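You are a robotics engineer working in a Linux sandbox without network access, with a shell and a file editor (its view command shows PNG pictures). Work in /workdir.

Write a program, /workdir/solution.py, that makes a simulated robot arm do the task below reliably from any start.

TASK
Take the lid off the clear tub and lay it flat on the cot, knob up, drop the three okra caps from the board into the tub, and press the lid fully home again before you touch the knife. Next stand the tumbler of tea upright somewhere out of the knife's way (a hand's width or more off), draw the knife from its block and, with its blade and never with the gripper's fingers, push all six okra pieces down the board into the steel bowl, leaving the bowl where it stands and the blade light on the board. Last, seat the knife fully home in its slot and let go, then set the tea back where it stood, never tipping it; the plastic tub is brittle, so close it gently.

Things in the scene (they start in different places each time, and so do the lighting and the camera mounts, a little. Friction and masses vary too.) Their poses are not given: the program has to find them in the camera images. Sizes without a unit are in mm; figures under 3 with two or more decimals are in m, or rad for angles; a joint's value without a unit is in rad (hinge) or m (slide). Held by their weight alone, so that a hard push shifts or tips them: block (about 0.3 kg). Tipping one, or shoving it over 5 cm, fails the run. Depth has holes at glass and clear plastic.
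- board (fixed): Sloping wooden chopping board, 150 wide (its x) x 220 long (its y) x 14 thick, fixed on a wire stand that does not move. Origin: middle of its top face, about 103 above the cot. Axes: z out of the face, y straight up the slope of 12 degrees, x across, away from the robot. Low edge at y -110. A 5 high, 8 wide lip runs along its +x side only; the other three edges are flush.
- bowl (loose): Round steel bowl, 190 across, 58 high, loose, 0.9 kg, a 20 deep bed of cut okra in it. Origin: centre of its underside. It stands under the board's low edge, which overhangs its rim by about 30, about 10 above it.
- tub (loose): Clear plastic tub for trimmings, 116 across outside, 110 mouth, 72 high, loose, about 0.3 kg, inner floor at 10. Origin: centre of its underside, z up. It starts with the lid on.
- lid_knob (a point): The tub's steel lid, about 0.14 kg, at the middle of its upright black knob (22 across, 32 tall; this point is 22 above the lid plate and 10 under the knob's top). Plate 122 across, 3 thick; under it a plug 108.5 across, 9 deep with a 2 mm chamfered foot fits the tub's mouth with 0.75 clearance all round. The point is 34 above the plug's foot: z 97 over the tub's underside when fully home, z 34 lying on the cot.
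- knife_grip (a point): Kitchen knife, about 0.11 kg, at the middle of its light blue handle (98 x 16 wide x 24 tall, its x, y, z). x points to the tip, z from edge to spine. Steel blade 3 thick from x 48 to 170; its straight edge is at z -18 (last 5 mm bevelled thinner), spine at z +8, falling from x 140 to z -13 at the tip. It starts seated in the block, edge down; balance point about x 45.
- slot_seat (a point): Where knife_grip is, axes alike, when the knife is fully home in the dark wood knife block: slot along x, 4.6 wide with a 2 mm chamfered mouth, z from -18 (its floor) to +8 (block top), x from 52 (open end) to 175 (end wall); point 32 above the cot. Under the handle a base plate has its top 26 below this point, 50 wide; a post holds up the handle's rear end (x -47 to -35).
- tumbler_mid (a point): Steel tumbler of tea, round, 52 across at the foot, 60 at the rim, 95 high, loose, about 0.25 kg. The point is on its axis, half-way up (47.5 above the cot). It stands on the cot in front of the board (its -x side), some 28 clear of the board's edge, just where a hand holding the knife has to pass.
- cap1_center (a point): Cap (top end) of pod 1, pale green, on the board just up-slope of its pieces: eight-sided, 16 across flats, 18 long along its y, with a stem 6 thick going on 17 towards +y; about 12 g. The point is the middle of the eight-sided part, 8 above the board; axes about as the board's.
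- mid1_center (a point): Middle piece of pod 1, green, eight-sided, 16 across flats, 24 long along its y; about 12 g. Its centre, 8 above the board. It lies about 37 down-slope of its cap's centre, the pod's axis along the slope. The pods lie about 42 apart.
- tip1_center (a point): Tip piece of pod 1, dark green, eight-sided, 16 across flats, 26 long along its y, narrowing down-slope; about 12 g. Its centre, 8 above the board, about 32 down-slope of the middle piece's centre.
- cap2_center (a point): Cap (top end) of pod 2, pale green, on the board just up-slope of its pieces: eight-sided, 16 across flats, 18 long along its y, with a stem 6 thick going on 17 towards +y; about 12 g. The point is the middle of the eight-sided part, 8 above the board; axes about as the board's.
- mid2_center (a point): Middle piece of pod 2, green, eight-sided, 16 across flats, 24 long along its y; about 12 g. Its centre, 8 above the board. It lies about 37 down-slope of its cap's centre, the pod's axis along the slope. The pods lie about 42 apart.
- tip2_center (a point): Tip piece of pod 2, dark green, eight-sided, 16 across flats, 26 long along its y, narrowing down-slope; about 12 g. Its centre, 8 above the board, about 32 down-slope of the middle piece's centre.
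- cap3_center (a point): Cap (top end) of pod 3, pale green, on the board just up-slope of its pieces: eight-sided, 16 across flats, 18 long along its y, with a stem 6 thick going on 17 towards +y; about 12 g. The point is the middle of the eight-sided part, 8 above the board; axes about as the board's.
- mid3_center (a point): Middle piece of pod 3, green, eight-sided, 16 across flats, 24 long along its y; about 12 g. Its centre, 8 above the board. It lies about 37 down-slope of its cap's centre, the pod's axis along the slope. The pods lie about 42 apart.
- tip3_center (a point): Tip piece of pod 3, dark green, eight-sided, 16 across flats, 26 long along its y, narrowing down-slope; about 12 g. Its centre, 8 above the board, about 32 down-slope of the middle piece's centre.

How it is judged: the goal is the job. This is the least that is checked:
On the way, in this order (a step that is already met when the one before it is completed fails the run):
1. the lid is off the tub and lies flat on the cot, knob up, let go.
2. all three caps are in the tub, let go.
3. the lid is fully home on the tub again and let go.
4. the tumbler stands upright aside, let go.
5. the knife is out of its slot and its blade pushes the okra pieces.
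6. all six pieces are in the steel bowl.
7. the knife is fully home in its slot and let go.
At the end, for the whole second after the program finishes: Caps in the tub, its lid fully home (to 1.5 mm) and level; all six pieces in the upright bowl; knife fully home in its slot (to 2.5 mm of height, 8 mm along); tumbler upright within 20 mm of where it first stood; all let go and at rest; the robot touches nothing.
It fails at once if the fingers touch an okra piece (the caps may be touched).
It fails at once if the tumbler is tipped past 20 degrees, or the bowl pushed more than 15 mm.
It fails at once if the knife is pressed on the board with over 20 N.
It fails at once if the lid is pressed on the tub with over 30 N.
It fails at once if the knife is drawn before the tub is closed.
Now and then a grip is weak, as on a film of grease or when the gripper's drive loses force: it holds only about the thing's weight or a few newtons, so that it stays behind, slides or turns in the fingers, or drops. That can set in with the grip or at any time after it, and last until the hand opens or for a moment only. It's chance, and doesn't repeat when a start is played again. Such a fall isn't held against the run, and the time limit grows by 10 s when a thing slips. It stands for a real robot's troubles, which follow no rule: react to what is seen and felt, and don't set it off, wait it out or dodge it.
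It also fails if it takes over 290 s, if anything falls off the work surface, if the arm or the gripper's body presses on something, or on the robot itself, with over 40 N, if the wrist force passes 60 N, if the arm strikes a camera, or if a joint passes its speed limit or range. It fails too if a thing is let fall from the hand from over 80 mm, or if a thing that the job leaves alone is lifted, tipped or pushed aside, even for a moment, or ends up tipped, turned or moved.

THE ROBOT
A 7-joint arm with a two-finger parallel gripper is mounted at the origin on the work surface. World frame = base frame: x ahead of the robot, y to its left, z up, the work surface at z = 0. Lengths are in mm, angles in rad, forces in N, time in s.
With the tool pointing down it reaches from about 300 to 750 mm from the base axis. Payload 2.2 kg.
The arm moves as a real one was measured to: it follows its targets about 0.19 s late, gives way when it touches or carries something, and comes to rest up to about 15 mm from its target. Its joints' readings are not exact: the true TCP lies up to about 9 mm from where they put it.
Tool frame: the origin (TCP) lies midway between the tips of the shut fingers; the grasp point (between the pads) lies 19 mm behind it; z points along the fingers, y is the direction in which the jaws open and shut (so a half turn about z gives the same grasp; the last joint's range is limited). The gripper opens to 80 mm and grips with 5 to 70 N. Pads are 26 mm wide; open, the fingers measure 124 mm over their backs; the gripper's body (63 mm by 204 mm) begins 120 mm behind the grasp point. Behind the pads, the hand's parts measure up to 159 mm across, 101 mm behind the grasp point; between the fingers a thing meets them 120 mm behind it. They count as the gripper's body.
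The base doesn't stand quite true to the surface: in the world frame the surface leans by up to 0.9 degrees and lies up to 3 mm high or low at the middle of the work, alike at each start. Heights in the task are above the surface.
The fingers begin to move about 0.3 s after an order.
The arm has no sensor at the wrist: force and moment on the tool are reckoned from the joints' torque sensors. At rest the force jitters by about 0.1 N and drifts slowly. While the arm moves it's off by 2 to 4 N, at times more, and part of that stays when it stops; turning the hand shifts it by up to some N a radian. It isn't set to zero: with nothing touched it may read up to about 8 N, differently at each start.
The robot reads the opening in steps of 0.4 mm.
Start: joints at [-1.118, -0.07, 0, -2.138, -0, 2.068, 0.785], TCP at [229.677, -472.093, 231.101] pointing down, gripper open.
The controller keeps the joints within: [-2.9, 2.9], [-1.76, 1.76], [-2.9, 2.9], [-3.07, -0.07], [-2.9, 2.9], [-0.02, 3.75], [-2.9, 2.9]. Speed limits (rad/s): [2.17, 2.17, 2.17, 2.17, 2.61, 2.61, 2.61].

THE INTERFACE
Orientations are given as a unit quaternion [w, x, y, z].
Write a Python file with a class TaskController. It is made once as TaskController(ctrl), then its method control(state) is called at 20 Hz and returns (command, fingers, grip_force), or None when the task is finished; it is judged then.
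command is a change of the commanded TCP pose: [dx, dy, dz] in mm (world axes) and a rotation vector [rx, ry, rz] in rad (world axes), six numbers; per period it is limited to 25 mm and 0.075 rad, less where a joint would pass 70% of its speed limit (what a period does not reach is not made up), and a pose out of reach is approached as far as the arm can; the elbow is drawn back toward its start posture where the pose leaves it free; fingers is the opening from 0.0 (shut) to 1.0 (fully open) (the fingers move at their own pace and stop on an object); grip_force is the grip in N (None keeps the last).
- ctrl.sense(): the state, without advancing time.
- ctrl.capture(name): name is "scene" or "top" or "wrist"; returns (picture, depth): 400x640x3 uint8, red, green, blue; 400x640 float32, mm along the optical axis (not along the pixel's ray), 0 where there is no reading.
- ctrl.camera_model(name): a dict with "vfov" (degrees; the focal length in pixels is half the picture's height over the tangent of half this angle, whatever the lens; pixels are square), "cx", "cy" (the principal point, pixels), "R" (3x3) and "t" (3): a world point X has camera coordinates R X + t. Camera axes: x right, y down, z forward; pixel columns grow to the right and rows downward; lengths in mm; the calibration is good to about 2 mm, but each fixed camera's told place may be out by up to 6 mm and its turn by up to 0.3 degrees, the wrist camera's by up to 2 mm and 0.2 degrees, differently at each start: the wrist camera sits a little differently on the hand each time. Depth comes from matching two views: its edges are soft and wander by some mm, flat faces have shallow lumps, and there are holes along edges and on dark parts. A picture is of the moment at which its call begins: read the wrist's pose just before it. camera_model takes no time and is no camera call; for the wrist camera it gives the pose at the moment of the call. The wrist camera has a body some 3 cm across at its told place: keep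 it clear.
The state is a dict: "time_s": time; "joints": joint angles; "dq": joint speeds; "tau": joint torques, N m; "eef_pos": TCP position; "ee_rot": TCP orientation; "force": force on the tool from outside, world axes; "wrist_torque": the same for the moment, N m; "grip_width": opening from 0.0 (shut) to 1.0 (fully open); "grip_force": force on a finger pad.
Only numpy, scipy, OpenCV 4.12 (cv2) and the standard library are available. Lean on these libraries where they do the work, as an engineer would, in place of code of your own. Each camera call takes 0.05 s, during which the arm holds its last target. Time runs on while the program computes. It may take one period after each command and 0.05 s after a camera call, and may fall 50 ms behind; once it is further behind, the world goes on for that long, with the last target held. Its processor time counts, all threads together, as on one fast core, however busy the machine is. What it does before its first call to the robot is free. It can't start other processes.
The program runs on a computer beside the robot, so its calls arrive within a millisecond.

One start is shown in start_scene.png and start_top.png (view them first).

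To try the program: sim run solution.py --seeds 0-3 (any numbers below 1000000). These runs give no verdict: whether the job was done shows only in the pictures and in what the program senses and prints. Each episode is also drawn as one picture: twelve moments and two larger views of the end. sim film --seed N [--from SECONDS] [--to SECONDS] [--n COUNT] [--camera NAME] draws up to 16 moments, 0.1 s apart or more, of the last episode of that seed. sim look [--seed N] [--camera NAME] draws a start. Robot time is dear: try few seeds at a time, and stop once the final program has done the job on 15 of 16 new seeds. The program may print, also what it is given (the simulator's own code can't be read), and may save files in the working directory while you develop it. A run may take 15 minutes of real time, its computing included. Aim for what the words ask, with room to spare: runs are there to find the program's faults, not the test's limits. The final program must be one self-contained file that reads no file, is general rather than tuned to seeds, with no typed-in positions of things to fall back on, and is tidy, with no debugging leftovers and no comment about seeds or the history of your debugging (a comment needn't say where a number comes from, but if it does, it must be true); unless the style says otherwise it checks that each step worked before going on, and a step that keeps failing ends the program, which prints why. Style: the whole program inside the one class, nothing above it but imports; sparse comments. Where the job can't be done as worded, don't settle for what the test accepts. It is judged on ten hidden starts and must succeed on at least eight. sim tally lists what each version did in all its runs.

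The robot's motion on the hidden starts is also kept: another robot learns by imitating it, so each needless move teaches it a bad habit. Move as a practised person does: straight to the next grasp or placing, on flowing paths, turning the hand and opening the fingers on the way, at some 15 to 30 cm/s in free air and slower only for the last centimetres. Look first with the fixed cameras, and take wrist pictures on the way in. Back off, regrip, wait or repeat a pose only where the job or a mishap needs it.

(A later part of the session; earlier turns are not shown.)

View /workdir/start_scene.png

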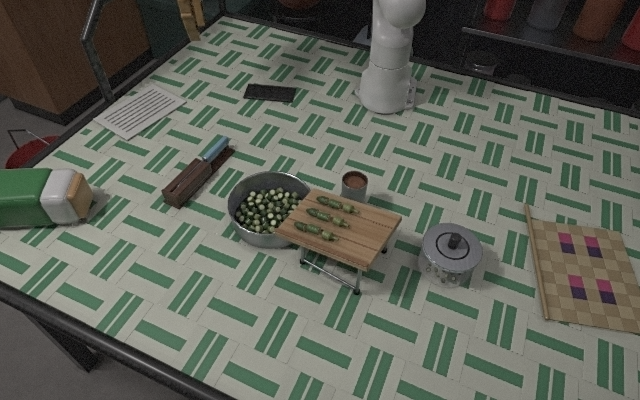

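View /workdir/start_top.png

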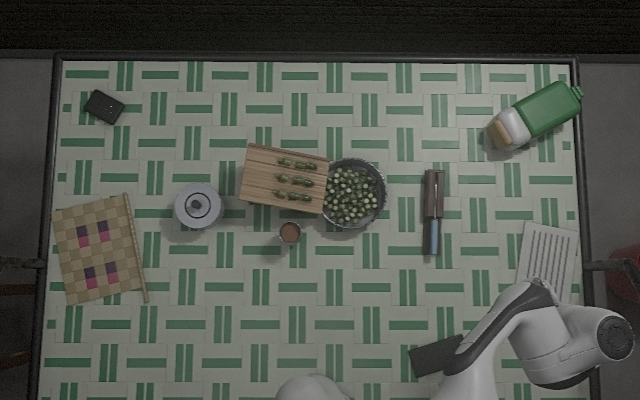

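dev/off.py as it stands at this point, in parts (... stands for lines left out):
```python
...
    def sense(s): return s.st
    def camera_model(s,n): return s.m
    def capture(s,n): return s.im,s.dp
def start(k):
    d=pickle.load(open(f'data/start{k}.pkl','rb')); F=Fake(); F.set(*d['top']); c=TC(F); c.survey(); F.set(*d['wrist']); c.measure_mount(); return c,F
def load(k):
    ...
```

```bash
cd /workdir; cp solution.py dev/v1.py; cat > solution.py <<'E'
from collections import deque
from contextlib import suppress
from types import SimpleNamespace

import cv2
import numpy as np
from scipy import ndimage, signal
from scipy.spatial import KDTree
from scipy.spatial.transform import Rotation


class TaskController:
    """Poses are 4x4 matrices in mm. The job is a generator that yields one command a period."""

    class Mishap(Exception):
        """Something went wrong that another try may mend."""

    class Stop(Exception):
        """The job cannot go on."""

    DT = 0.05
    TRIES = 6
    FLIP = np.diag([1.0, -1.0, -1.0, 1.0])
    RING = 33.0
    KNIFE_HOLD = np.array([31.0, 0.0, -11.0])

    # The arm's links (a, d, twist) and a rough model of its springs, damping and dry friction.
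    LINKS = ((0, 333, 0), (0, 0, -1), (0, 316, 1), (82.5, 0, 1), (-82.5, 384, -1), (0, 0, 1), (88, 0, 1))
    JOINT_SPRING, HAND_SPRING = np.diag([40, 30, 50, 25, 35, 25, 10]), np.diag([400, 400, 400, 15, 15, 15])
    JOINT_DAMPING, HAND_DAMPING = np.diag([4, 6, 5, 5, 3, 2, 1]), np.diag([37, 37, 37, 2, 2, 2])
    FRICTION = np.array([0.72, 0.58, 0.5, 0.54, 0.68, 0.58, 0.18])
    SMOOTHING = np.hanning(12)[1:-1] / np.hanning(12).sum()

    def __init__(self, ctrl):
        cv2.setNumThreads(1)
        self.ctrl = ctrl
        self.trim, self.sliding, self.mount = np.zeros(6), np.zeros(7), np.zeros(3)
        self.opening, self.squeeze = 80.0, 30.0
        self.holding = self.in_hand = self.watch = None
        self.firm = self.pictured = 0.0
        self.touching = self.swept = self.loose = self.spilt = False
        self.home = self.tea_home = None
        self.owed = self.binned = 0
        self.feel()
        self.unloaded = self.force
        self.sent = self.hand
        self.rest_at(self.hand)
        self.script = self.job()

    def control(self, state):
        try:
            return next(self.script, None)
        except (self.Mishap, self.Stop) as why:
            print(f"Stopped: {why}")
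            return None

    def job(self):
        for step in (self.survey, self.open_tub, self.bin_cap, self.bin_cap, self.bin_cap, self.close_tub,
                     self.tea_aside, self.clear_board, self.tea_back):
            for attempt in range(self.TRIES):
                try:
                    yield from step(attempt > 0)
                    break
                except self.Mishap as why:
                    if attempt == self.TRIES - 1:
                        raise self.Stop(f"{step.__name__} keeps failing: {why}")
                    print(f"{step.__name__}: {why}; trying again")
                    self.touching, self.watch = False, None
                    self.aim = self.refs[-1]
                    self.trail.extend([self.aim] * len(self.trail))
        yield from self.glide(self.backed(self.aim, 30), 180)
        yield from self.arrive(4)
        if self.spilt:
            raise self.Stop("an okra piece fell beside the bowl, and the fingers may not pick it up")

    # ---- Geometry

    @staticmethod
    def frame(origin, up=(0.0, 0.0, 1.0), ahead=(1.0, 0.0, 0.0)):
        z = np.asarray(up, float) / np.linalg.norm(up)
        y = np.cross(z, ahead)
        y /= np.linalg.norm(y)
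        pose = np.eye(4)
        pose[:3] = np.column_stack([np.cross(y, z), y, z, origin])
        return pose

    @staticmethod
    def shift(x=0.0, y=0.0, z=0.0, yaw=0.0, pitch=0.0):
        pose = np.eye(4)
        pose[:3, :3] = Rotation.from_euler("ZY", [yaw, pitch]).as_matrix()
        pose[:3, 3] = x, y, z
        return pose

    @staticmethod
    def moved(pose, step):
        pose = pose.copy()
        pose[:3, 3] += step[:3]
        if len(step) == 6:
            pose[:3, :3] = Rotation.from_rotvec(step[3:]).as_matrix() @ pose[:3, :3]
        return pose

    @staticmethod
    def gap(to, start):
        turn = Rotation.from_matrix(to[:3, :3] @ start[:3, :3].T).as_rotvec()
        return np.r_[to[:3, 3] - start[:3, 3], turn]

    @staticmethod
    def to_world(pose, points):
        return np.asarray(points) @ pose[:3, :3].T + pose[:3, 3]

    @staticmethod
    def to_local(pose, points):
        return (np.asarray(points) - pose[:3, 3]) @ pose[:3, :3]

    @staticmethod
    def apart(points, point):
        return np.linalg.norm(np.asarray(points)[..., :2] - point[:2], axis=-1)

    @staticmethod
    def tilt(pose, level):
        return np.degrees(np.arccos(min(pose[:3, 2] @ level[:3, 2], 1.0)))

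    def backed(self, hand, distance):
        return self.moved(hand, -distance * hand[:3, 2])

    # ---- Motion

    def feel(self):
        self.state = self.ctrl.sense()
        self.hand = np.eye(4)
        self.hand[:3, :3] = Rotation.from_quat(np.roll(self.state["ee_rot"], -1)).as_matrix()
        self.hand[:3, 3] = self.state["eef_pos"]
        self.width = 80.0 * self.state["grip_width"]
        self.force = np.array(self.state["force"])

    def rest_at(self, pose):
        self.aim = pose
        self.trail = deque([pose] * len(self.SMOOTHING), maxlen=len(self.SMOOTHING))
        self.refs = deque([pose] * 6, maxlen=6)
        self.error = np.zeros(6)

    def drag_offset(self, step, gain):
        """The shift of the target that makes up for the joints' friction and uneven damping."""
        turn, at, axes, origins = np.eye(3), np.zeros(3), [], []
        for (a, d, twist), q in zip(self.LINKS, self.state["joints"]):
            at = at + a * turn[:, 0]
            turn = turn @ Rotation.from_euler("XZ", [twist * np.pi / 2, q]).as_matrix()
            at = at + d * turn[:, 2]
            axes.append(turn[:, 2])
            origins.append(at)
        tip = np.hstack([np.cross(axes, self.hand[:3, 3] - origins), axes]).T
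        flange = np.hstack([np.cross(axes, at + 107 * turn[:, 2] - origins) / 1000, axes]).T
        free = [0, 1, 3, 4, 5, 6]
        wanted, behind = np.linalg.solve(tip[:, free], np.column_stack([step, self.error])).T
        self.sliding[free] += wanted / 0.0075 + 4 * gain * np.clip(behind / 0.003, -1, 1)
        self.sliding = np.clip(self.sliding, -1, 1)
        spring = self.JOINT_SPRING + flange.T @ self.HAND_SPRING @ flange
        damping = self.JOINT_DAMPING + flange.T @ self.HAND_DAMPING @ flange
        drag = (damping - 0.075 * spring) @ np.linalg.pinv(tip) @ step / self.DT
        return tip @ np.linalg.solve(spring, self.FRICTION * self.sliding + drag)

    def tick(self):
        """One period: smooth the aim, correct for the arm's errors and send the command."""
        ref = np.tensordot(self.SMOOTHING, np.array([*self.trail, self.aim][1:]), 1)
        u, _, vt = np.linalg.svd(ref[:3, :3])
        ref[:3, :3] = u @ vt
        self.trail.append(self.aim)
        self.refs.append(ref)
        if self.owed:  # a picture has used this period up
            self.owed -= 1
            return
        self.feel()
        late = self.gap(self.refs[0], self.refs[1])
        self.error = self.gap(self.refs[1], self.hand) + 0.4 * late
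        gain = 0.0 if self.touching else self.DT / (1 + (np.linalg.norm(late[:3]) / 4) ** 2)
        limit = np.repeat([13.0, 0.06], 3)
        self.trim = np.clip(self.trim + 1.6 * gain * self.error, -limit, limit)
        step, before = self.gap(ref, self.refs[-2]), self.gap(self.refs[-2], self.refs[-3])
        offset = self.trim + 0.4 * self.error + 1.5 * (step - before) + self.drag_offset(step, gain)
        command = self.gap(self.moved(ref, offset), self.sent)
        command /= max(1, np.linalg.norm(command[:3]) / 22, np.linalg.norm(command[3:]) / 0.062)
        self.sent = self.moved(self.sent, command)
        yield command, self.opening / 80.0, self.squeeze
        self.feel()
        self.mind()

    def mind(self):
        """Notice a knock, a lost thing or a failing grip."""
        if not self.touching:
            load = self.force - self.unloaded
            if load[2] > 10 or np.linalg.norm(load) > 18:
                self.unloaded = self.force
                self.rest_at(self.hand)
                raise self.Mishap("the hand ran into something")
            self.unloaded = self.unloaded + 0.08 * load
        if self.holding and self.width < self.holding - 6:
            self.holding = None
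            raise self.Mishap("it slipped out of the fingers")
        if self.watch and self.state["grip_force"] < self.firm:
            raise self.Mishap("the grip went weak")
        if self.watch and self.state["time_s"] - self.pictured > 0.27:
            self.watch(self.look())

    def wait(self, seconds, until=lambda: False):
        for _ in range(round(seconds / self.DT)):
            if until():
                return True
            yield from self.tick()
        return until()

    def arrive(self, tolerance):
        yield from self.wait(1.5, lambda: np.linalg.norm(self.gap(self.aim, self.hand)[:3]) < tolerance)

    def step_to(self, goal, speed):
        step = self.gap(goal, self.aim)
        periods = max(np.linalg.norm(step[:3]) / speed, np.linalg.norm(step[3:])) / self.DT
        self.aim = self.moved(self.aim, step / max(periods, 1))
        yield from self.tick()
        return periods <= 1

    def glide(self, goal, speed):
        while not (yield from self.step_to(goal, speed)):
            pass

    def arch(self, goal, top, straight, bend):
        """A path from the aim up to the height top, across, and down the goal's axis, with round corners."""
        start, end = self.aim[:3, 3], goal[:3, 3]
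        if np.linalg.norm(np.cross(start - end, goal[:3, 2])) < 15:
            return np.array([start, end])
        above = end - goal[:3, 2] * max(straight, top - end[2])
        corners = [start, np.r_[start[:2], top], above, end] if start[2] < top - 2 else [start, above, end]
        path, u = [start], np.linspace(0, 1, 9)[:, None]
        for a, b, c in zip(corners, corners[1:], corners[2:]):
            before, after = (b + (p - b) * min(bend / (np.linalg.norm(p - b) + 1e-6), share)
                             for p, share in ((a, 1 if a is start else 0.5), (c, 0.5)))
            path.extend((1 - u) ** 2 * before + 2 * u * (1 - u) * b + u ** 2 * after)
        return np.array(path + [end])

    def reach(self, target, top, look, gate, tolerance, stop=0.0, speed=260.0, bend=55.0, run_in=45.0):
        """Arch over to target(), which look() refines on the way, and end stop short of it.

        The hand comes lower than the gate only when it has seen the target and is lined up with it.
        """
        first, planned = self.aim, target()
        path, turn = self.arch(planned, top, gate + run_in, bend), self.gap(planned, first)[3:]
        legs = np.diff(path, axis=0)
        length = np.r_[0, np.cumsum(np.linalg.norm(legs, axis=1))]
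        legs[-1] *= len(legs) == 1
        across = np.r_[0, np.cumsum(np.linalg.norm(legs * [1, 1, 0.2], axis=1) + 1e-6)]
        speed = min(speed, max(across[-1] / (np.linalg.norm(turn) + 1e-6), 40))
        pictures, seen = [gate + 130, gate + 70, gate + 30], False
        left, waited, fix = length[-1], 0, np.zeros(6)
        unseen = self.Mishap("the hand would not line up")
        while left > stop or not seen:
            distance = np.linalg.norm(self.gap(target(), self.hand)[:3])
            due = distance < pictures[0] if pictures else not seen
            if due and left < gate + 130 and self.state["time_s"] - self.pictured > 0.12:
                pictures = [p for p in pictures if p <= distance]
                try:
                    look(self.look())
                    seen = len(pictures) < 2
                except self.Mishap as why:
                    unseen = why
            goal = target()
            change = self.gap(goal, planned) - fix
            fix += change / max(1, np.linalg.norm(change[:3]) / 4, np.linalg.norm(change[3:]) / 0.03)
            off = self.gap(goal, self.hand)
            above = off[:3] @ goal[:3, 2]
            astray = np.linalg.norm(off[:3] - above * goal[:3, 2]) + 120 * np.linalg.norm(off[3:])
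            pace = min(speed, 18 + 2.4 * (left - stop))
            if not seen or (above > gate and astray > tolerance + waited / 20 + 0.3 * (above - gate)):
                pace *= np.clip((left - gate) / 25, 0, 1)
                waited += left < gate + 25
            if waited > 60:
                raise unseen
            left = max(left - pace * self.DT, min(stop, left))
            at = np.array([np.interp(length[-1] - left, length, path[:, i]) for i in range(3)])
            share = np.interp(length[-1] - left, length, across) / across[-1]
            self.aim = self.moved(self.moved(first, np.r_[at - path[0], turn * share]), fix)
            yield from self.tick()
        yield from self.glide(self.backed(target(), left), 80)

    def press(self, target, firmness=4.0, beyond=20.0):
        """Go on down the hand's axis until something stops it; returns the height left over target()."""
        while True:
            goal = target()
            down, far = goal[:3, 2], self.backed(goal, -beyond)
            left, behind = self.gap(goal, self.hand)[:3] @ down, self.error[:3] @ down
            load = (self.unloaded - self.force) @ down
            self.touching = self.touching or left < 4 or behind > 2.5 or load > 4
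            if (behind > firmness and load > 2) or behind > firmness + 4 or load > 2 * firmness or left < 1 - beyond:
                self.rest_at(self.backed(goal, left))
                return left
            if (yield from self.step_to(far, 28)) and np.linalg.norm(self.gap(far, self.refs[0])[:3]) < 1:
                return left

    def grasp(self, size, force):
        yield from self.arrive(3)
        start, widths = self.width, deque(maxlen=3)

        def shut():
            widths.append(self.width)
            self.touching = self.width < start - 2
            return self.touching and np.ptp(widths) < 0.5

        self.opening, self.squeeze = 0.0, force
        yield from self.wait(2.5, shut)
        self.rest_at(self.hand)
        self.touching = False
        if not size - 8 < self.width < size + 6:
            raise self.Mishap(f"the fingers shut to {self.width:.0f} mm, not about {size:.0f}")
        self.firm = force / 2
        if not (yield from self.wait(0.15, lambda: self.state["grip_force"] > self.firm)):
            raise self.Mishap("the grip is weak")
        self.holding = self.width

    def release(self, opening):
        wide = min(self.width + 3, opening - 1)
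        self.holding, self.watch, self.opening = None, None, opening
        if not (yield from self.wait(2.0, lambda: self.width > wide)):
            raise self.Mishap("the fingers will not open")
        self.touching = False

    def back_off(self, height):
        """Let go of anything half held and rise clear of it."""
        if self.width > 5 and self.opening == 0:
            yield from self.release(min(self.width + 18, 80))
        yield from self.glide(self.moved(self.aim, [0, 0, height]), 150)

    def overlook(self, point):
        """Take a picture from a standstill, with the point in clear view beside the fingers."""
        pose = self.over(self.frame(np.r_[point[:2], 200]), 0) @ self.shift(-45)
        yield from self.glide(self.moved(self.aim, [0, 0, max(180 - self.aim[2, 3], 0)]), 200)
        yield from self.glide(pose, 240)
        yield from self.arrive(8)
        return self.look()

    # ---- Vision

    def look(self, camera="wrist"):
        self.feel()
        model = self.ctrl.camera_model(camera)
        picture, depth = self.ctrl.capture(camera)
        self.owed, self.pictured = 1, self.state["time_s"]
        focal = depth.shape[0] / 2 / np.tan(np.radians(model["vfov"]) / 2)
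        lens = np.array([[focal, 0, model["cx"]], [0, focal, model["cy"]], [0, 0, 1]])
        pose = np.linalg.inv(np.vstack([np.column_stack([model["R"], model["t"]]), [0, 0, 0, 1]]))
        if camera == "wrist":
            pose = self.moved(pose, self.hand[:3, :3] @ self.mount)
        return SimpleNamespace(picture=picture, depth=depth, lens=lens, pose=pose,
                               hand=self.hand if camera == "wrist" else None, width=self.width)

    def pixels(self, view, points):
        rays = self.to_local(view.pose, points) @ view.lens.T
        return (rays[..., :2] / np.maximum(rays[..., 2:], 1)).astype(np.float32)

    def points(self, view, frame, low, high, stride=1, fingers=False):
        """The depth points inside a box of the frame, in that frame, and their colours."""
        box = np.stack(np.meshgrid(*zip(low, high)), -1).reshape(-1, 3)
        corners = self.pixels(view, self.to_world(frame, box))
        u0, v0 = np.clip(corners.min(0), 0, view.depth.shape[::-1]).astype(int)
        u1, v1 = np.clip(corners.max(0), 0, view.depth.shape[::-1]).astype(int)
        v, u = np.mgrid[v0:v1:stride, u0:u1:stride].reshape(2, -1)
        depth = view.depth[v, u]
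        seen = np.column_stack([u * depth, v * depth, depth]) @ np.linalg.inv(view.lens).T
        local = self.to_world(np.linalg.inv(frame) @ view.pose, seen)
        keep = (depth > 0) & (local > low).all(1) & (local < high).all(1)
        seen, local, colour = seen[keep], local[keep], view.picture[v[keep], u[keep]].astype(float) + 1
        if view.hand is not None and not fingers:
            x, y, z = self.to_world(np.linalg.inv(view.hand) @ view.pose, seen).T
            out = np.abs(y) - view.width / 2
            keep = (np.abs(x) > 16) | (z > 3) | (out < -2) | (out > 6 - 0.5 * z)
            local, colour = local[keep], colour[keep]
        return local, colour

    def sample(self, view, frame, points):
        where = self.pixels(view, self.to_world(frame, points))
        return cv2.remap(view.picture, where, None, cv2.INTER_LINEAR).astype(np.float32)

    @staticmethod
    def grid(x, y, z):
        return np.moveaxis(np.mgrid[-x:x + 1, -y:y + 1, z:z + 1][..., 0], 0, -1).astype(float)

    def plane(self, frame, points, what, roughness=2.0):
        """The frame, moved along its z and tilted to lie on the plane that most of the points are on."""
        if len(points) < 40:
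            raise self.Mishap(f"cannot see {what}")
        points = points[::len(points) // 2500 + 1]
        terms = np.column_stack([points[:, :2], np.ones(len(points))])
        miss = np.abs(points[:, 2] - np.median(points[:, 2]))
        for _ in range(7):
            good = miss <= 2.5 * np.median(miss)
            fit = np.linalg.lstsq(terms[good], points[good, 2], rcond=None)[0]
            miss = np.abs(points[:, 2] - terms @ fit)
        if np.median(miss) > roughness:
            raise self.Mishap(f"cannot make out {what}")
        return frame @ self.frame([0, 0, fit[2]], [-fit[0], -fit[1], 1])

    def ground(self, view, near):
        """The cot under a point, as this picture has it."""
        frame = self.frame(np.r_[near[:2], 0])
        return self.plane(frame, self.points(view, frame, (-220, -220, -25), (220, 220, 25), 5)[0], "the cot")

    @staticmethod
    def blobs(points, cell, thinnest, least):
        """Masks of the connected groups of points as seen from above, without their thin parts."""
        if not len(points):
            return []
        i, j = ((points[:, :2] - points[:, :2].min(0)) / cell).astype(int).T + 3
        cells = np.zeros((i.max() + 4, j.max() + 4), bool)
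        cells[i, j] = True
        cells = ndimage.binary_closing(cells, np.ones((2, 2)))
        labels, count = ndimage.label(ndimage.binary_opening(cells, np.ones((round(thinnest / cell),) * 2)))
        areas = np.bincount(labels.ravel()) * cell ** 2
        return [labels[i, j] == k for k in range(1, count + 1) if areas[k] >= least]

    @staticmethod
    def outline(points):
        """Centre, length, breadth and long direction (towards +x) of the enclosing rectangle."""
        centre, (a, b), angle = cv2.minAreaRect(points[:, :2].astype(np.float32))
        angle = (np.radians(angle + 90 * (b > a)) + np.pi / 2) % np.pi - np.pi / 2
        return np.array(centre), max(a, b), min(a, b), angle

    def circle(self, points, radius, centre, slack, least, what):
        """The centre of a circle of known size; the points must cover the share least of its round."""
        for scale in np.array([8, 5, 3, 2, 1, 1, 1]) * slack:
            rays = points[:, :2] - centre
            miss = np.linalg.norm(rays, axis=1) - radius
            weight = 1 / (1 + (miss / scale) ** 2)
            terms = rays / (miss + radius + 1e-6)[:, None] * weight[:, None]
            centre = centre + np.linalg.lstsq(terms, miss * weight, rcond=None)[0]
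        on = np.abs(miss) < 1.5 * slack
        sectors = np.unique(np.floor(np.arctan2(*rays[on].T) * 18 / np.pi))
        if len(sectors) < 36 * least or on.mean() < 0.45:
            raise self.Mishap(f"cannot see {what}")
        return centre

    def fit_edges(self, view, face, marks, what):
        """Slide a face in its plane so that its marks (x, y, outward x, y) lie where the depth drops away."""
        steps = np.arange(-32, 32, 0.5)
        lines = marks[:, None, :2] + marks[:, None, 2:] * steps[:, None]
        world = self.to_world(face, np.dstack([lines, np.zeros(lines.shape[:2])]))
        depth = cv2.remap(view.depth, self.pixels(view, world), None, cv2.INTER_NEAREST)
        height = np.where(depth > 0, self.to_local(view.pose, world)[..., 2] - depth, np.nan)
        on, under, over = (height > -5) & (height < 7), height < -12, height > 7

        def count(mask, first, last):
            total = np.cumsum(mask, axis=1)
            return np.roll(total, -last, axis=1) - np.roll(total, 1 - first, axis=1)

        edge = (on & (count(on, -9, 0) > 6) & (count(on | over, 1, 14) == 0) & (count(under, 1, 14) > 3)
                & (np.abs(steps) < 24))
        found = edge.any(1)
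        if found.sum() < 15:
            raise self.Mishap(f"cannot see the edges of {what}")
        offset = steps[np.where(edge, np.abs(steps), 99).argmin(1)][found] + 0.5
        x, y, nx, ny = marks[found].T
        terms, fit = np.column_stack([nx, ny, (x * ny - y * nx) / 100]), np.zeros(3)
        for scale in (30, 8, 4, 2, 1, 1):
            weighted = terms.T / (1 + ((offset - terms @ fit) / scale) ** 2)
            fit = np.linalg.solve(weighted @ terms + 0.03 * np.eye(3), weighted @ offset)
        return face @ self.shift(fit[0], fit[1], 0, fit[2] / 100)

    def survey(self, again):
        """Find everything roughly, and what takes up room on the cot, in the top picture."""
        yield from self.wait(0.2 * again)
        view = self.look("top")
        points, colour = self.points(view, np.eye(4), (150, -620, -40), (850, 620, 400))
        cot = self.plane(np.eye(4), points[points[:, 2] < 30], "the cot", 8)
        points[:, 2] = self.to_local(cot, points)[:, 2]

        def best(low, high, length, breadth, what):
            layer = points[(points[:, 2] > low) & (points[:, 2] < high)]
            shapes = [self.outline(layer[mask]) for mask in self.blobs(layer, 4, 12, 1200)]
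            miss = [abs(shape[1] - length) + abs(shape[2] - breadth) for shape in shapes]
            if not shapes or min(miss) > 60:
                raise self.Mishap(f"cannot find {what}")
            centre, _, _, angle = shapes[np.argmin(miss)]
            return centre, angle

        self.lid = self.shift(*best(60, 120, 118, 114, "the tub")[0], 78)
        self.tumbler = self.shift(*best(60, 120, 58, 55, "the tumbler")[0], 0)
        centre, angle = best(22, 58, 228, 50, "the knife block")
        self.seat = self.shift(*centre, 32, angle) @ self.shift(-66)
        centre, angle = best(66, 150, 220, 155, "the board")
        slope = self.frame([0, 0, 103], [0, -np.tan(np.radians(12)), 1])
        self.board = self.shift(*centre, self.to_world(cot, [*centre, 0])[2], angle % np.pi - np.pi / 2) @ slope
        self.find_pods(view)
        red, green, blue = colour.T
        taken = points[(points[:, 2] > 16) | (red > 1.1 * green) | (blue > 1.15 * green)]
        self.clutter = KDTree(taken[np.any(self.blobs(taken, 4, 8, 300), axis=0)][::3, :2])

        # The wrist camera's sideways error shows on the inner face of the far finger.
        view, half = self.look(), self.width / 2
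        face = self.points(view, view.hand, (-8, half - 4, -90), (5, half + 4, -15), 2, fingers=True)[0]
        if len(face) > 50:
            self.mount[1] += half - np.median(face[:, 1])

    def find_pods(self, view):
        """Square the board up on its colour, then match a pod's three green parts: the cap is the top one."""
        def redness(points):
            colour = cv2.GaussianBlur(self.sample(view, self.board, points), (0, 0), 1.5) + 1
            return colour[..., 0] / colour[..., 1]

        grid = self.grid(95, 130, 0)
        red = redness(grid)
        wood = grid[red > 0.5 * (np.median(red[30:-30, 30:-30]) + 0.97)]
        centre, _, _, angle = self.outline(wood[max(self.blobs(wood, 1, 5, 0), key=np.sum)])
        self.board = self.board @ self.shift(*centre, 0, angle % np.pi - np.pi / 2)
        grid, pod = self.grid(70, 104, 12), np.zeros((21, 101), np.float32)
        for middle, half in ((85, 11), (47, 12), (15, 11)):
            pod[4:-4, middle - half:middle + half] = 1
        match = cv2.matchTemplate(-redness(grid), pod, cv2.TM_CCOEFF_NORMED)
        lanes = signal.find_peaks(match.max(1), height=0.4, distance=25)[0]
        if len(lanes) != 3:
            raise self.Mishap("cannot see three pods on the board")
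        self.caps = [grid[i + 10, match[i].argmax() + 80, :2] for i in lanes]
        self.pieces = [cap - (0, down) for cap in self.caps for down in (37, 69)]

    def free_spots(self, room):
        spots = np.mgrid[0:650:10, -650:650:10].reshape(2, -1).T
        reach = np.linalg.norm(spots, axis=1)
        spots = spots[(reach > 350) & (reach < 620) & (spots[:, 0] > np.abs(spots[:, 1]))]
        return spots[np.isinf(self.clutter.query(spots, distance_upper_bound=room)[0])]

    def see_lid(self, view, guess):
        """The middle of the plate's top, from the black ring on it."""
        points = self.points(view, guess, (-48, -48, -35), (48, 48, 35))[0]
        plate = self.plane(guess, points[self.apart(points, np.zeros(2)) < 48], "the lid", 1.5)
        grid = self.grid(65, 65, 0)
        grey = self.sample(view, plate, grid).mean(2)
        dark = cv2.morphologyEx(np.log(grey + 10), cv2.MORPH_BLACKHAT, np.ones((7, 7)))
        ring = np.abs(np.linalg.norm(grid[28:-28, 28:-28], axis=2) - self.RING) < 1.3
        match = cv2.matchTemplate(np.minimum(dark, 0.6), ring.astype(np.float32), cv2.TM_CCOEFF)
        centre = np.array(np.unravel_index(match.argmax(), match.shape)) - 28.0
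        angles, radii = np.arange(0, 2 * np.pi, 0.07), self.RING + np.arange(-4, 4.1, 0.2)
        rays = np.column_stack([np.cos(angles), np.sin(angles), 0 * angles])
        spokes = np.r_[centre, 0] + rays[:, None] * radii[:, None]
        grey = ndimage.gaussian_filter1d(self.sample(view, plate, spokes).mean(2), 4, axis=1)
        darkest = spokes[np.arange(len(rays)), grey.argmin(1)]
        world = self.to_world(plate, darkest)
        depth = cv2.remap(view.depth, self.pixels(view, world)[None], None, cv2.INTER_NEAREST)[0]
        hidden = (depth > 0) & (np.abs(depth - self.to_local(view.pose, world)[:, 2]) > 4)
        clear = (grey.min(1) < 0.8 * np.minimum(grey[:, 0], grey[:, -1])) & ~hidden
        return plate @ self.shift(*self.circle(darkest[clear], self.RING, centre, 0.6, 0.3, "the lid"))

    def see_tub(self, view):
        """How far the tub's rim is from where the lid came off."""
        points = self.points(view, self.home, (-85, -85, -7), (85, 85, 1))[0]
        return self.circle(points, 58.0, np.zeros(2), 1.5, 0.4, "the tub's rim")

    def see_tumbler(self, view, guess):
        """The point on the cot under the middle of the rim."""
        cot = self.ground(view, guess[:3, 3])
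        points = self.points(view, cot, (-55, -55, 65), (55, 55, 125))[0]
        groups = [points[mask] for mask in self.blobs(points, 2, 8, 1500)]
        if not groups:
            raise self.Mishap("cannot see the tumbler")
        top = min(groups, key=lambda group: np.linalg.norm(group[:, :2].mean(0)))
        rim = top[top[:, 2] > np.percentile(top[:, 2], 98) - 5]
        return cot @ self.shift(*self.circle(rim, 28.5, self.outline(top)[0], 1.5, 0.6, "the tumbler's rim"))

    def see_tea(self, view):
        """The surface of the tea in the held tumbler, in the hand's frame."""
        level = view.hand @ self.in_hand @ self.shift(z=80)
        points = self.points(view, level, (-15, -15, -35), (15, 15, 9))[0]
        return np.linalg.inv(view.hand) @ self.plane(level, points, "the tea")

    def see_board(self, view):
        points, colour = self.points(view, self.board, (-60, -100, -22), (55, 100, 22), 3)
        face = self.plane(self.board, points[colour[:, 0] > 1.06 * colour[:, 1]], "the board")
        marks = [(75 * side, y, side, 0) for side in (-1, 1) for y in range(-90, 91, 9)]
        marks += [(x, 110 * side, 0, side) for side in (-1, 1) for x in range(-54, 55, 6)]
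        return self.fit_edges(view, face, np.array(marks), "the board")

    def see_okra(self, view):
        """Groups of points, in the board's frame, of the things lying on it."""
        points = self.points(view, self.board, (-75, -112, 9), (75, 112, 21))[0]
        return [points[mask] for mask in self.blobs(points, 1.25, 7.5, 90)]

    def see_strays(self, view):
        """Okra lying where none belongs: (its support, its centre and axis on that, the points round it)."""
        cot = self.ground(view, view.hand[:3, 3])
        bowl = self.to_world(self.board, [0, -175, 0])
        bed = self.frame(self.to_world(cot, self.to_local(cot, bowl) * [1, 1, 0] + [0, 0, 20]), cot[:3, 2])
        strays = []
        for support, size, floor in ((self.board, 115, 6), (cot, 330, 6), (bed, 85, 9), (self.lid, 62, 6)):
            points, colour = self.points(view, support, (-size, -size, floor), (size, size, 110))
            okra = (colour[:, 0] < 1.06 * colour[:, 1]) & (colour[:, 1] > 1.2 * colour[:, 2]) & (points[:, 2] < 38)
            if support is cot:
                world = self.to_world(cot, points)
                for thing, radius in ((bowl, 98), (self.home[:3, 3], 60), (self.lid[:3, 3], 62)):
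                    okra &= self.apart(world, thing) > radius
            elif support is self.board:
                for known in self.pieces + self.caps:
                    okra &= (np.abs(points[:, :2] - known) > (10, 15)).any(1)
            for mask in self.blobs(points[okra], 1.6, 8, 100):
                body = points[okra][mask]
                if self.outline(body)[1] > 45 or not 12 < np.percentile(body[:, 2], 90) < 36:
                    continue
                centre = body[body[:, 2] > 11, :2].mean(0)
                own = okra & (self.apart(points, centre) < 28)
                axis = cv2.fitLine(points[own, :2].astype(np.float32), cv2.DIST_L2, 0, 0.01, 0.01)[:2, 0]
                stemmed = np.ptp(points[own, :2] @ axis) > 29 or body[:, 2].max() > 24
                if stemmed or support is not self.board:
                    near = ~own & (self.apart(points, centre) < 80) & (self.apart(points, centre) > 11)
                    strays.append((support, centre, np.arctan2(axis[1], axis[0]), points[near]))
        return strays

    def caps_in_tub(self, view):
        cot = self.ground(view, self.home[:3, 3])
        points = self.points(view, cot, (-54, -54, 20), (54, 54, 48))[0]
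        points = points[self.apart(points, np.zeros(2)) < 54]
        points = points[np.any(self.blobs(points, 2, 8, 100) or [np.zeros(len(points), bool)], axis=0)]
        return round(4 * len(np.unique(points[:, :2] // 2, axis=0)) / 380)

    def see_seat(self, view):
        """Where the knife's grip lies when it is home, from the block's top face."""
        cot = self.ground(view, self.to_world(self.seat, [80, 0, 0]))
        seat = self.frame(self.to_world(cot, self.to_local(cot, self.seat[:3, 3]) * [1, 1, 0] + [0, 0, 32]),
                          cot[:3, 2], self.seat[:3, 0])
        points, colour = self.points(view, seat, (60, -35, 3), (170, 35, 13), 2)
        top = points[colour[:, 0] > colour[:, 2], 2]
        if len(top) < 60:
            raise self.Mishap("cannot see the knife block")
        marks = [(x, 22 * side, 0, side) for side in (-1, 1) for x in range(60, 176, 4)]
        marks += [(52, y * side, -1, 0) for side in (-1, 1) for y in range(10, 20, 2)]
        face = seat @ self.shift(z=np.median(top))
        for _ in range(2):
            face = self.fit_edges(view, face, np.array(marks), "the knife block")
        return face @ self.shift(z=-8)

    def see_knife(self, view, hold):
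        """The knife's pose in the upright plane through the pose hold, from its spine and its handle's front."""
        points = self.points(view, hold, (-60, -5, -130), (125, 5, 70), fingers=True)[0]
        thin = points[np.abs(points[:, 1]) < 2.5][:, ::2]
        rays = thin - self.to_local(hold, view.pose[:3, 3])[::2]
        order = np.argsort(np.linalg.norm(rays, axis=1))
        nearest = thin[order][np.unique(np.round(200 * np.arctan2(rays[:, 0], -rays[:, 1]))[order],
                                        return_index=True)[1]]
        radius = np.linalg.norm(nearest - (0, 11), axis=1)
        spine = nearest[(radius > 36) & (radius < 100) & (nearest @ (1, -1) > 0)].astype(np.float32)
        if len(spine) < 10:
            raise self.Mishap("cannot see the knife")
        dx, dz, x, z = cv2.fitLine(spine, cv2.DIST_WELSCH, 1.0, 0.01, 0.001)[:, 0]
        line = self.shift(x, 0, z, 0, (np.arctan2(-dz, dx) + np.pi / 4) % np.pi - np.pi / 4)
        along, _, up = self.to_local(line, points).T
        handle = along[(up > 1.8) & (up < 6) & (np.linalg.norm(points, axis=1) < 60)]
        if len(handle) < 25:
            raise self.Mishap("cannot see the knife's handle")
        return hold @ line @ self.shift(np.percentile(handle, 97) - 47.5, 0, -8.5)

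    # ---- The lid

    def over(self, thing, height):
        """The hand pointing down at a thing beside the board, turned much as it is for the caps."""
        yaw = max(np.arctan2(thing[1, 3], thing[0, 3]), 0) - np.pi / 2
        level = self.frame(thing[:3, 3], thing[:3, 2], [np.cos(yaw), np.sin(yaw), 0])
        return level @ self.shift(z=height) @ self.FLIP

    def see_held_lid(self, view):
        guess = view.hand @ self.in_hand
        lid = self.see_lid(view, guess)
        self.lid = self.frame(lid[:3, 3], lid[:3, 2], view.hand[:3, 0])
        self.in_hand = np.linalg.inv(view.hand) @ self.lid

    def lid_onto(self, place):
        return self.over(place, 0) @ self.FLIP @ np.linalg.inv(self.in_hand)

    def take_lid(self, top):
        def look(view):
            self.lid = self.see_lid(view, self.lid)

        self.opening = 46.0
        yield from self.reach(lambda: self.over(self.lid, 7), top, look, 30, 7)
        yield from self.grasp(22, 35)
        self.in_hand = self.FLIP @ self.shift(z=-7)
        self.see_held_lid(self.look())

    def find_lid(self):
        """Look for the lid round where it was lost, and for the tub, which it may have knocked."""
        near = self.hand[:3, 3]
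        yield from self.back_off(30)
        for point in (near, near + (0, 70, 0), near - (0, 70, 0)):
            view = yield from self.overlook(point)
            cot = self.ground(view, near)
            points = self.points(view, cot, (-220, -220, 7), (220, 220, 130), 3)[0]
            cells, index, counts = np.unique(points[:, :2] // 25, axis=0, return_inverse=True, return_counts=True)
            for cell in sorted(np.flatnonzero(counts > 15), key=lambda k: np.linalg.norm(cells[k] + 0.5)):
                with suppress(self.Mishap):
                    lid = self.see_lid(view, cot @ self.shift(*np.median(points[index.ravel() == cell], axis=0)))
                    self.lid = self.see_lid(view, lid)
                    break
            else:
                continue
            if self.home is not None:
                with suppress(self.Mishap):
                    off = self.see_tub(view)
                    self.home = self.home @ self.shift(*off * (np.linalg.norm(off) > 4))
            return cot
        raise self.Stop("the lid was dropped and cannot be found knob up")

    def lid_is_parked(self, cot):
        return (abs(self.to_local(cot, self.lid[:3, 3])[2] - 12) < 4 and self.tilt(self.lid, cot) < 3
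                and self.apart(self.lid[:3, 3], self.home[:3, 3]) > 122)

    def lid_is_home(self):
        return abs(self.to_local(self.home, self.lid[:3, 3])[2]) < 1.8 and self.tilt(self.lid, self.home) < 1.4

    def open_tub(self, again):
        if again and not self.holding:
            cot = yield from self.find_lid()
            if self.home is not None and self.lid_is_parked(cot):
                return
        if not self.holding:
            yield from self.take_lid(160)
        if self.home is None:
            self.home = self.lid
        spots = self.free_spots(90)
        spots = spots[self.apart(spots, self.home[:3, 3]) > 145]
        if not len(spots):
            raise self.Stop("there is no room for the lid")
        spot = spots[np.argmin(self.apart(spots, self.home[:3, 3]) + 0.2 * np.linalg.norm(spots, axis=1)
                               + 0.3 * self.apart(spots, self.board[:3, 3]))]
        cot = self.frame(np.r_[spot, self.home[2, 3] - 75], self.home[:3, 2])

        def look(view):
            nonlocal cot
            cot = self.ground(view, spot)
            self.see_held_lid(view)

        def target():
            return self.lid_onto(cot @ self.shift(z=12))

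        yield from self.glide(self.moved(self.aim, [0, 0, 12]), 50)
        yield from self.reach(target, self.home[2, 3] + 42, look, 8, 20, 4, 200, 28)
        yield from self.press(target)
        yield from self.release(40)
        self.lid = self.see_lid(self.look(), self.hand @ self.in_hand)
        if not self.lid_is_parked(cot):
            raise self.Mishap("the lid does not lie flat")
        yield from self.glide(self.backed(self.aim, 30), 200)

    def close_tub(self, again):
        def target():
            return self.lid_onto(self.home)

        def nudge(sideways):
            """A lid caught on the rim leans towards the side that has room."""
            lean = (self.lid[:3, 2] @ self.home[:3, :3])[:2]
            if np.linalg.norm(lean) > 0.015:
                self.home = self.home @ self.shift(*1.6 * lean / np.linalg.norm(lean))
            else:
                self.home = self.moved(self.home, sideways * self.hand[:3, 1])

        if again and not self.holding:
            yield from self.find_lid()
            if self.lid_is_home():
                return
            if self.apart(self.lid[:3, 3], self.home[:3, 3]) < 5:
                nudge(0)
        if not self.holding:
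            yield from self.take_lid(125)
        if self.apart(self.lid[:3, 3], self.home[:3, 3]) < 125:
            yield from self.glide(self.moved(self.aim, [0, 0, max(self.home[2, 3] + 45 - self.aim[2, 3], 0)]), 120)
        yield from self.reach(target, self.home[2, 3] + 50, self.see_held_lid, 12, 2, 11, 200, 30)
        for sideways in (1.8, -3.6, 5.4, -3.6):
            yield from self.press(target, 6, 16)
            self.see_held_lid(self.look())
            if self.lid_is_home():
                break
            nudge(sideways)
            yield from self.glide(self.backed(target(), 12), 50)
            self.touching = False
            yield from self.arrive(1.2)
            self.see_held_lid(self.look())
        else:
            yield from self.press(target, 4, 16)
        yield from self.release(80)
        self.lid = self.see_lid(self.look(), self.lid)
        if not self.lid_is_home():
            raise self.Mishap("the lid is not home")
        yield from self.glide(self.backed(self.aim, 30), 200)

    # ---- The caps

    def take_cap(self):
        def target():
            return self.board @ self.shift(*self.caps[0] + (0, 1), 3.5, -np.pi / 2) @ self.FLIP

        def look(view):
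            self.board, expected = self.see_board(view), self.caps[0]
            for group in self.see_okra(view):
                low, high = np.percentile(group[:, :2], [2, 98], axis=0)
                if (high - low > (10, 12)).all():
                    middle, cap = (low + high) / 2, np.array([(low[0] + high[0]) / 2, low[1] + 8])
                    self.caps = [cap if self.apart(cap, old) < 14 else old for old in self.caps]
                    self.pieces = [middle if self.apart(middle, old) < 12 else old for old in self.pieces]
            if self.caps[0] is expected:
                raise self.Mishap("cannot see the cap")

        self.opening = 34.0
        try:
            yield from self.reach(target, 170, look, 22, 4)
        finally:
            self.caps.pop(0)
        yield from self.grasp(16, 20)

    def stray_grip(self, support, centre, axis, around):
        """The grasp, across the cap if it can be, that keeps the fingers clearest of what lies round it."""
        options = []
        for turn in np.radians([0, 20, -20, 90, 45, -45]):
            for slide in (0, 5, -5, 9, -9):
                grip = self.shift(*centre, 0, axis + turn) @ self.shift(slide)
                x, y, z = self.to_local(grip, around).T
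                options.append((np.sum((np.abs(x) < 17) & (np.abs(y) < 19 + 0.37 * z)) // 10, len(options), grip))
        blocked, _, grip = min(options)
        if blocked and support is self.board:
            raise self.Stop("a dropped cap lies too close to the pieces for the fingers")
        grip = support @ grip
        easy = np.arctan2(grip[1, 3], grip[0, 3]) - 0.35
        return grip @ self.shift(z=3.5, yaw=np.pi * (grip[:2, 0] @ [np.cos(easy), np.sin(easy)] < 0)) @ self.FLIP

    def take_stray(self):
        """Search for a lost cap and grasp it, unless it has fallen into the tub."""
        lost, tub, board = self.hand[:3, 3], self.home[:3, 3], self.board[:3, 3]
        yield from self.back_off(40)
        ring = [lost + 130 * np.array([np.cos(a), np.sin(a), 0]) for a in np.radians([-90, 180, 90, 0])]
        for point in [lost, tub, (tub + board) / 2, board] + [p for p in ring if 370 < np.hypot(*p[:2]) < 700]:
            view = yield from self.overlook(point)
            with suppress(self.Mishap):
                self.board = self.see_board(view)
            strays = self.see_strays(view)
            if strays:
                break
            if self.caps_in_tub(view) > self.binned:
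                return
        else:
            raise self.Stop("a cap was dropped and cannot be found")
        stray = min(strays, key=lambda s: self.apart(self.to_world(s[0], [*s[1], 0]), lost))
        grip, place = self.stray_grip(*stray), self.to_world(stray[0], [*stray[1], 0])

        def look(view):
            nonlocal grip, place
            with suppress(self.Mishap):
                self.board = self.see_board(view)
            for support, centre, _, _ in self.see_strays(view):
                seen = self.to_world(support, [*centre, 0])
                if np.linalg.norm(seen - place) < 15:
                    grip, place = self.moved(grip, seen - place), seen

        self.opening = 32.0
        yield from self.reach(lambda: grip, 170, look, 30, 4)
        yield from self.grasp(21, 20)

    def bin_cap(self, again):
        if not again:
            yield from self.take_cap()
        elif not self.holding:
            yield from self.take_stray()
        if self.holding:
            off = np.zeros(2)

            def look(view):
                nonlocal off
                off = self.see_tub(view)

            def target():
                return self.over(self.home @ self.shift(*off), -32) @ self.shift(0, 18 * (self.binned - 1))

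            yield from self.glide(self.backed(self.aim, 20), 120)
            yield from self.reach(target, 165, look, 35, 18)
            yield from self.arrive(16)
            yield from self.release(34)
            self.home = self.home @ self.shift(*off * (np.linalg.norm(off) > 2.5))
            yield from self.glide(self.backed(self.aim, 45), 220)
        self.binned += 1

    # ---- The tea

    def tea_frame(self, foot):
        return self.frame(foot[:3, 3], foot[:3, 2], self.board[:3, 0])

    def put_tea(self, target, near):
        yield from self.press(target, 3.5, 14)
        yield from self.release(80)
        self.tumbler = self.frame(near)
        yield from self.glide(self.backed(self.aim, 55), 180)

    def move_tea(self, spot, again):
        def find(view):
            self.tumbler = self.see_tumbler(view, self.tumbler)

        def grip():
            return self.tea_frame(self.tumbler) @ self.shift(z=48) @ self.FLIP

        def check(view):
            now = self.see_tea(view)
            if abs(now[2, 3] - tea[2, 3]) > 3.5 or self.tilt(now, tea) > 5:
                raise self.Mishap("the tumbler slides in the fingers")

        def look(view):
            nonlocal place
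            place = self.ground(view, spot)

        def target():
            return self.tea_frame(place) @ np.linalg.inv(self.in_hand)

        if again:
            if self.holding:
                self.squeeze = 60.0
                yield from self.arrive(10)
                low = self.moved(self.aim, [0, 0, self.gripped_at - self.aim[2, 3]])
                yield from self.press(lambda: low, 3.5, 6)
                self.tumbler = self.hand @ self.in_hand
            yield from self.back_off(self.tumbler[2, 3] + 125 - self.aim[2, 3])
            self.opening = 80.0
            yield from self.arrive(8)
            find(self.look())
            if self.apart(self.tumbler[:3, 3], spot) < 6:
                return
        self.opening = 80.0
        yield from self.reach(grip, 150, find, 52, 6)
        yield from self.grasp(60, 35)
        self.gripped_at = self.hand[2, 3]
        self.in_hand = np.linalg.inv(self.hand) @ self.tea_frame(self.tumbler)
        self.in_hand[1, 3] = 0
        tea = self.see_tea(self.look())
        if self.tea_home is None:
            self.tea_home = self.tumbler[:3, 3]
        place, self.watch = self.frame(np.r_[spot[:2], self.tumbler[2, 3]], self.tumbler[:3, 2]), check
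        yield from self.glide(self.backed(self.aim, 18), 70)
        yield from self.wait(1.0, lambda: self.hand[2, 3] > self.gripped_at + 6)
        check(self.look())
        yield from self.reach(target, self.aim[2, 3], look, 8, 8, 4, 160, 20, 10)
        self.watch = None
        yield from self.press(target, 3.5, 14)
        yield from self.release(80)
        self.tumbler = self.hand @ self.in_hand
        yield from self.wait(0.4, lambda: self.width > 70)
        find(self.look())
        if self.apart(self.tumbler[:3, 3], spot) > 10:
            raise self.Mishap("the tumbler is not in its place")
        yield from self.glide(self.backed(self.aim, 55), 180)

    def tea_aside(self, again):
        """Carry it along the jaws' axis, in which they hold it upright best, away from the knife's path."""
        home = self.tumbler[:3, 3] if self.tea_home is None else self.tea_home
        lane = self.to_world(self.board, [(-80, y, 0) for y in range(-120, 41, 20)])
        spots = self.free_spots(85)
        for point in (home, *lane, *np.linspace(self.seat[:3, 3], lane[4], 12)):
            spots = spots[self.apart(spots, point) > 150]
        if not len(spots):
            raise self.Stop("there is no room for the tumbler")
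        cost = self.apart(spots, home) + np.abs((spots - home[:2]) @ self.board[:2, 0])
        yield from self.move_tea(spots[np.argmin(cost)], again)

    def tea_back(self, again):
        yield from self.move_tea(self.tea_home, again)

    # ---- The knife

    def see_held_knife(self, view):
        self.in_hand = np.linalg.inv(view.hand) @ self.see_knife(view, view.hand @ self.FLIP)

    def droop(self):
        return np.arctan2(self.in_hand[2, 0], self.in_hand[0, 0])

    def check_knife(self, view):
        self.see_held_knife(view)
        ends = [self.KNIFE_HOLD, (170, 0, -18)]
        if np.abs(self.to_world(self.in_hand, ends) - self.to_world(self.as_drawn, ends)).max() > 4:
            raise self.Mishap("the knife has moved in the fingers")

    def see_seated_knife(self, view):
        """The knife's pose relative to its seat."""
        self.seat = self.see_seat(view)
        return np.linalg.inv(self.seat) @ self.see_knife(view, self.seat @ self.shift(*self.KNIFE_HOLD))

    def knife_is_home(self, lie):
        return abs(lie[0, 3]) < 6 and np.abs(self.to_world(lie, [(0, 0, 0), (140, 0, 0)])[:, 2]).max() < 2.5

    def draw_knife(self, lie):
        def look(view):
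            self.seat = self.see_seat(view)

        self.opening = 40.0
        yield from self.reach(lambda: self.seat @ lie @ self.shift(*self.KNIFE_HOLD) @ self.FLIP, 135, look, 26, 5)
        yield from self.grasp(16, 45)
        view = self.look()
        self.see_held_knife(view)
        self.as_drawn, self.loose, self.watch = self.in_hand, False, self.check_knife
        yield from self.glide(self.moved(self.aim, 34 * self.seat[:3, 2]), 70)

    def sweep(self):
        """One stroke down the board, the edge 3 mm over it and the tip short of the lip."""
        def blade(y):
            tip = min(63, min(x for x, _ in self.pieces) + 108)
            return self.board @ self.shift(tip - 170, y, 18 + 3) @ np.linalg.inv(self.in_hand)

        def look(view):
            nonlocal behind
            self.board = self.see_board(view)
            behind = max([behind] + [group[:, 1].max() + 12 for group in self.see_okra(view)])

        behind = max(y for _, y in self.pieces) + 26
        yield from self.reach(lambda: blade(behind), 170, look, 18, 6, 0, 220)
        yield from self.arrive(10)
        yield from self.glide(blade(-120), 70)
        yield from self.arrive(8)
        view = self.look()
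        self.pieces = [group[:, :2].mean(0) for group in self.see_okra(view)]
        self.swept = not self.pieces
        yield from self.glide(self.backed(self.aim, 30), 150)

    def seat_knife(self):
        """Lower it into the slot. If it hangs askew, the tip goes in first and the knife is laid down round it."""
        def target():
            tip = self.seat @ self.shift(169.5 - 26 * np.sin(max(pitch, 0)), 0, -18, 0, pitch)
            at = (tip @ self.shift(-170, 0, 18) @ np.linalg.inv(self.in_hand))[:3, 3]
            return self.frame(at, self.seat[:3, 2], self.seat[:3, 0]) @ self.FLIP

        def follow(view):
            nonlocal pitch
            self.see_held_knife(view)
            pitch = self.droop()

        def look(view):
            self.seat = self.see_seat(view)

        pitch = self.droop()
        if self.loose:
            self.firm, self.watch = 0.0, follow
        top = 170 + 140 * np.sin(min(1.5 * pitch, np.pi / 2)) if pitch > 0.05 else 170
        yield from self.reach(target, top, look, 30, 2, 29, 220)
        left = yield from self.press(target, 5, 14)
        if left > 12:
            yield from self.glide(self.backed(self.aim, 20), 80)
            self.seat = self.seat @ self.shift(0, 1)
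            raise self.Mishap("the blade missed the slot")
        if abs(pitch) > 0.015:
            self.squeeze, self.watch = 6.0, self.see_held_knife
            while abs(pitch) > 0.015:
                pitch -= np.clip(pitch, -0.025, 0.025)
                yield from self.step_to(target(), 100)
            self.touching = False
            yield from self.arrive(4)
            yield from self.press(target, 5, 8)
        yield from self.release(40)
        yield from self.wait(0.3, lambda: self.width > 30)
        if not self.knife_is_home(self.see_seated_knife(self.look())):
            raise self.Mishap("the knife is not home")
        yield from self.glide(self.backed(self.aim, 30), 200)

    def clear_board(self, again):
        lie = np.eye(4)
        if again and self.holding:
            self.squeeze = 70.0
            yield from self.wait(0.25)
            try:
                self.check_knife(self.look())
                self.loose = self.loose or self.state["grip_force"] < self.firm
            except self.Mishap:
                self.loose = True
            self.watch = self.check_knife
        elif again:
            yield from self.back_off(40)
            pose = self.seat @ self.shift(0, 0, 90) @ self.FLIP
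            self.opening = 70.0
            yield from self.reach(lambda: pose, self.aim[2, 3], lambda view: None, 0, 30)
            yield from self.arrive(5)
            try:
                lie = self.see_seated_knife(self.look())
            except self.Mishap:
                raise self.Stop("the knife was dropped outside its slot, and cannot be taken up edge down")
            if self.swept and self.knife_is_home(lie):
                return
        if self.holding and self.loose and not self.swept:
            yield from self.seat_knife()
        if not self.holding:
            yield from self.draw_knife(lie)
        for _ in range(3):
            if not self.swept:
                yield from self.sweep()
        if not self.swept:
            raise self.Stop("okra stays on the board after three strokes")
        yield from self.seat_knife()
E
python3 - <<'E'
s=open('/workdir/solution.py').read()
a=s.index("    def put_tea(");b=s.index("    def move_tea(")
s=s[:a]+s[b:]
open('/workdir/solution.py','w').write(s)
s=open('/workdir/dev/off.py').read()
s=s[:s.index("def start(k)")]+'''def boot(top,wrist):
    F=Fake(); F.set(*top); c=TC(F); lk=c.look
    def look(n='wrist'):
        F.set(*(top if n=='top' else wrist)); return lk(n)
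    c.look=look; list(c.survey(False)); del c.look; return c,F
def start(k):
    d=pickle.load(open(f'data/start{k}.pkl','rb')); return boot(d['top'],d['wrist'])
def load(k):
    import glob; log=pickle.load(open(f'data/run_{k}.pkl','rb')); pics=sum((pickle.load(open(f,'rb')) for f in sorted(glob.glob(f'data/run_{k}.p[0-9]*'))),[])
    c,F=boot(pics[0][1:5],pics[1][1:5]); return c,F,log,pics
'''
open('/workdir/dev/off.py','w').write(s)
E
cat > dev/v.py <<'E'
from off import *
def T(f,*a):
    t=time.time()
    try: r=f(*a)
    except TC.Mishap as e: return str(e)
    return r
G=lambda x:x if isinstance(x,str) else c.gap(x,np.eye(4))
for k in range(8):
    c,F=start(k);print(k,np.array(c.caps).ravel(),c.mount[1].round(2))
c,F,log,pics=load(3)
def V(i): F.set(*pics[i][1:5]);return c.look()
for i in range(43,46): c.seat=c.see_seat(V(i))
for i in (45,46,71): print('seated',G(T(c.see_seated_knife,V(i))))
for i in range(46,72):
    v=V(i);t=time.time();c.see_held_knife(v);print(i,G(c.FLIP@c.in_hand),round(time.time()-t,3))
c.in_hand=c.FLIP@c.shift(z=-48)
for i in (38,39,40,41,42,75,76,77,78,79,80): print('tea',G(c.FLIP@c.see_tea(V(i))))
for i in (35,36,37,38): print('tum',G(T(c.see_tumbler,V(i),c.tumbler)))
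for i in (72,73,74,75): print('tum',G(T(c.see_tumbler,V(i),c.shift(349,139))))
for k in (1,2,3):
  c,F,log,pics=load(k)
  for i,p in enumerate(pics):
    if 'open_tub/take_lid' in p[0]:
        r=T(c.see_lid,V(i),c.lid);print(k,i,G(r));c.home=c.lid=r
    if 'bin_caps' in p[0] and p[4]['grip_width']<.3 or 'close_tub/take' in p[0]: print(k,i,p[4]['eef_pos'][2].round(),T(c.see_tub,V(i)),c.caps_in_tub(V(i)))
E
python3 dev/v.py
```

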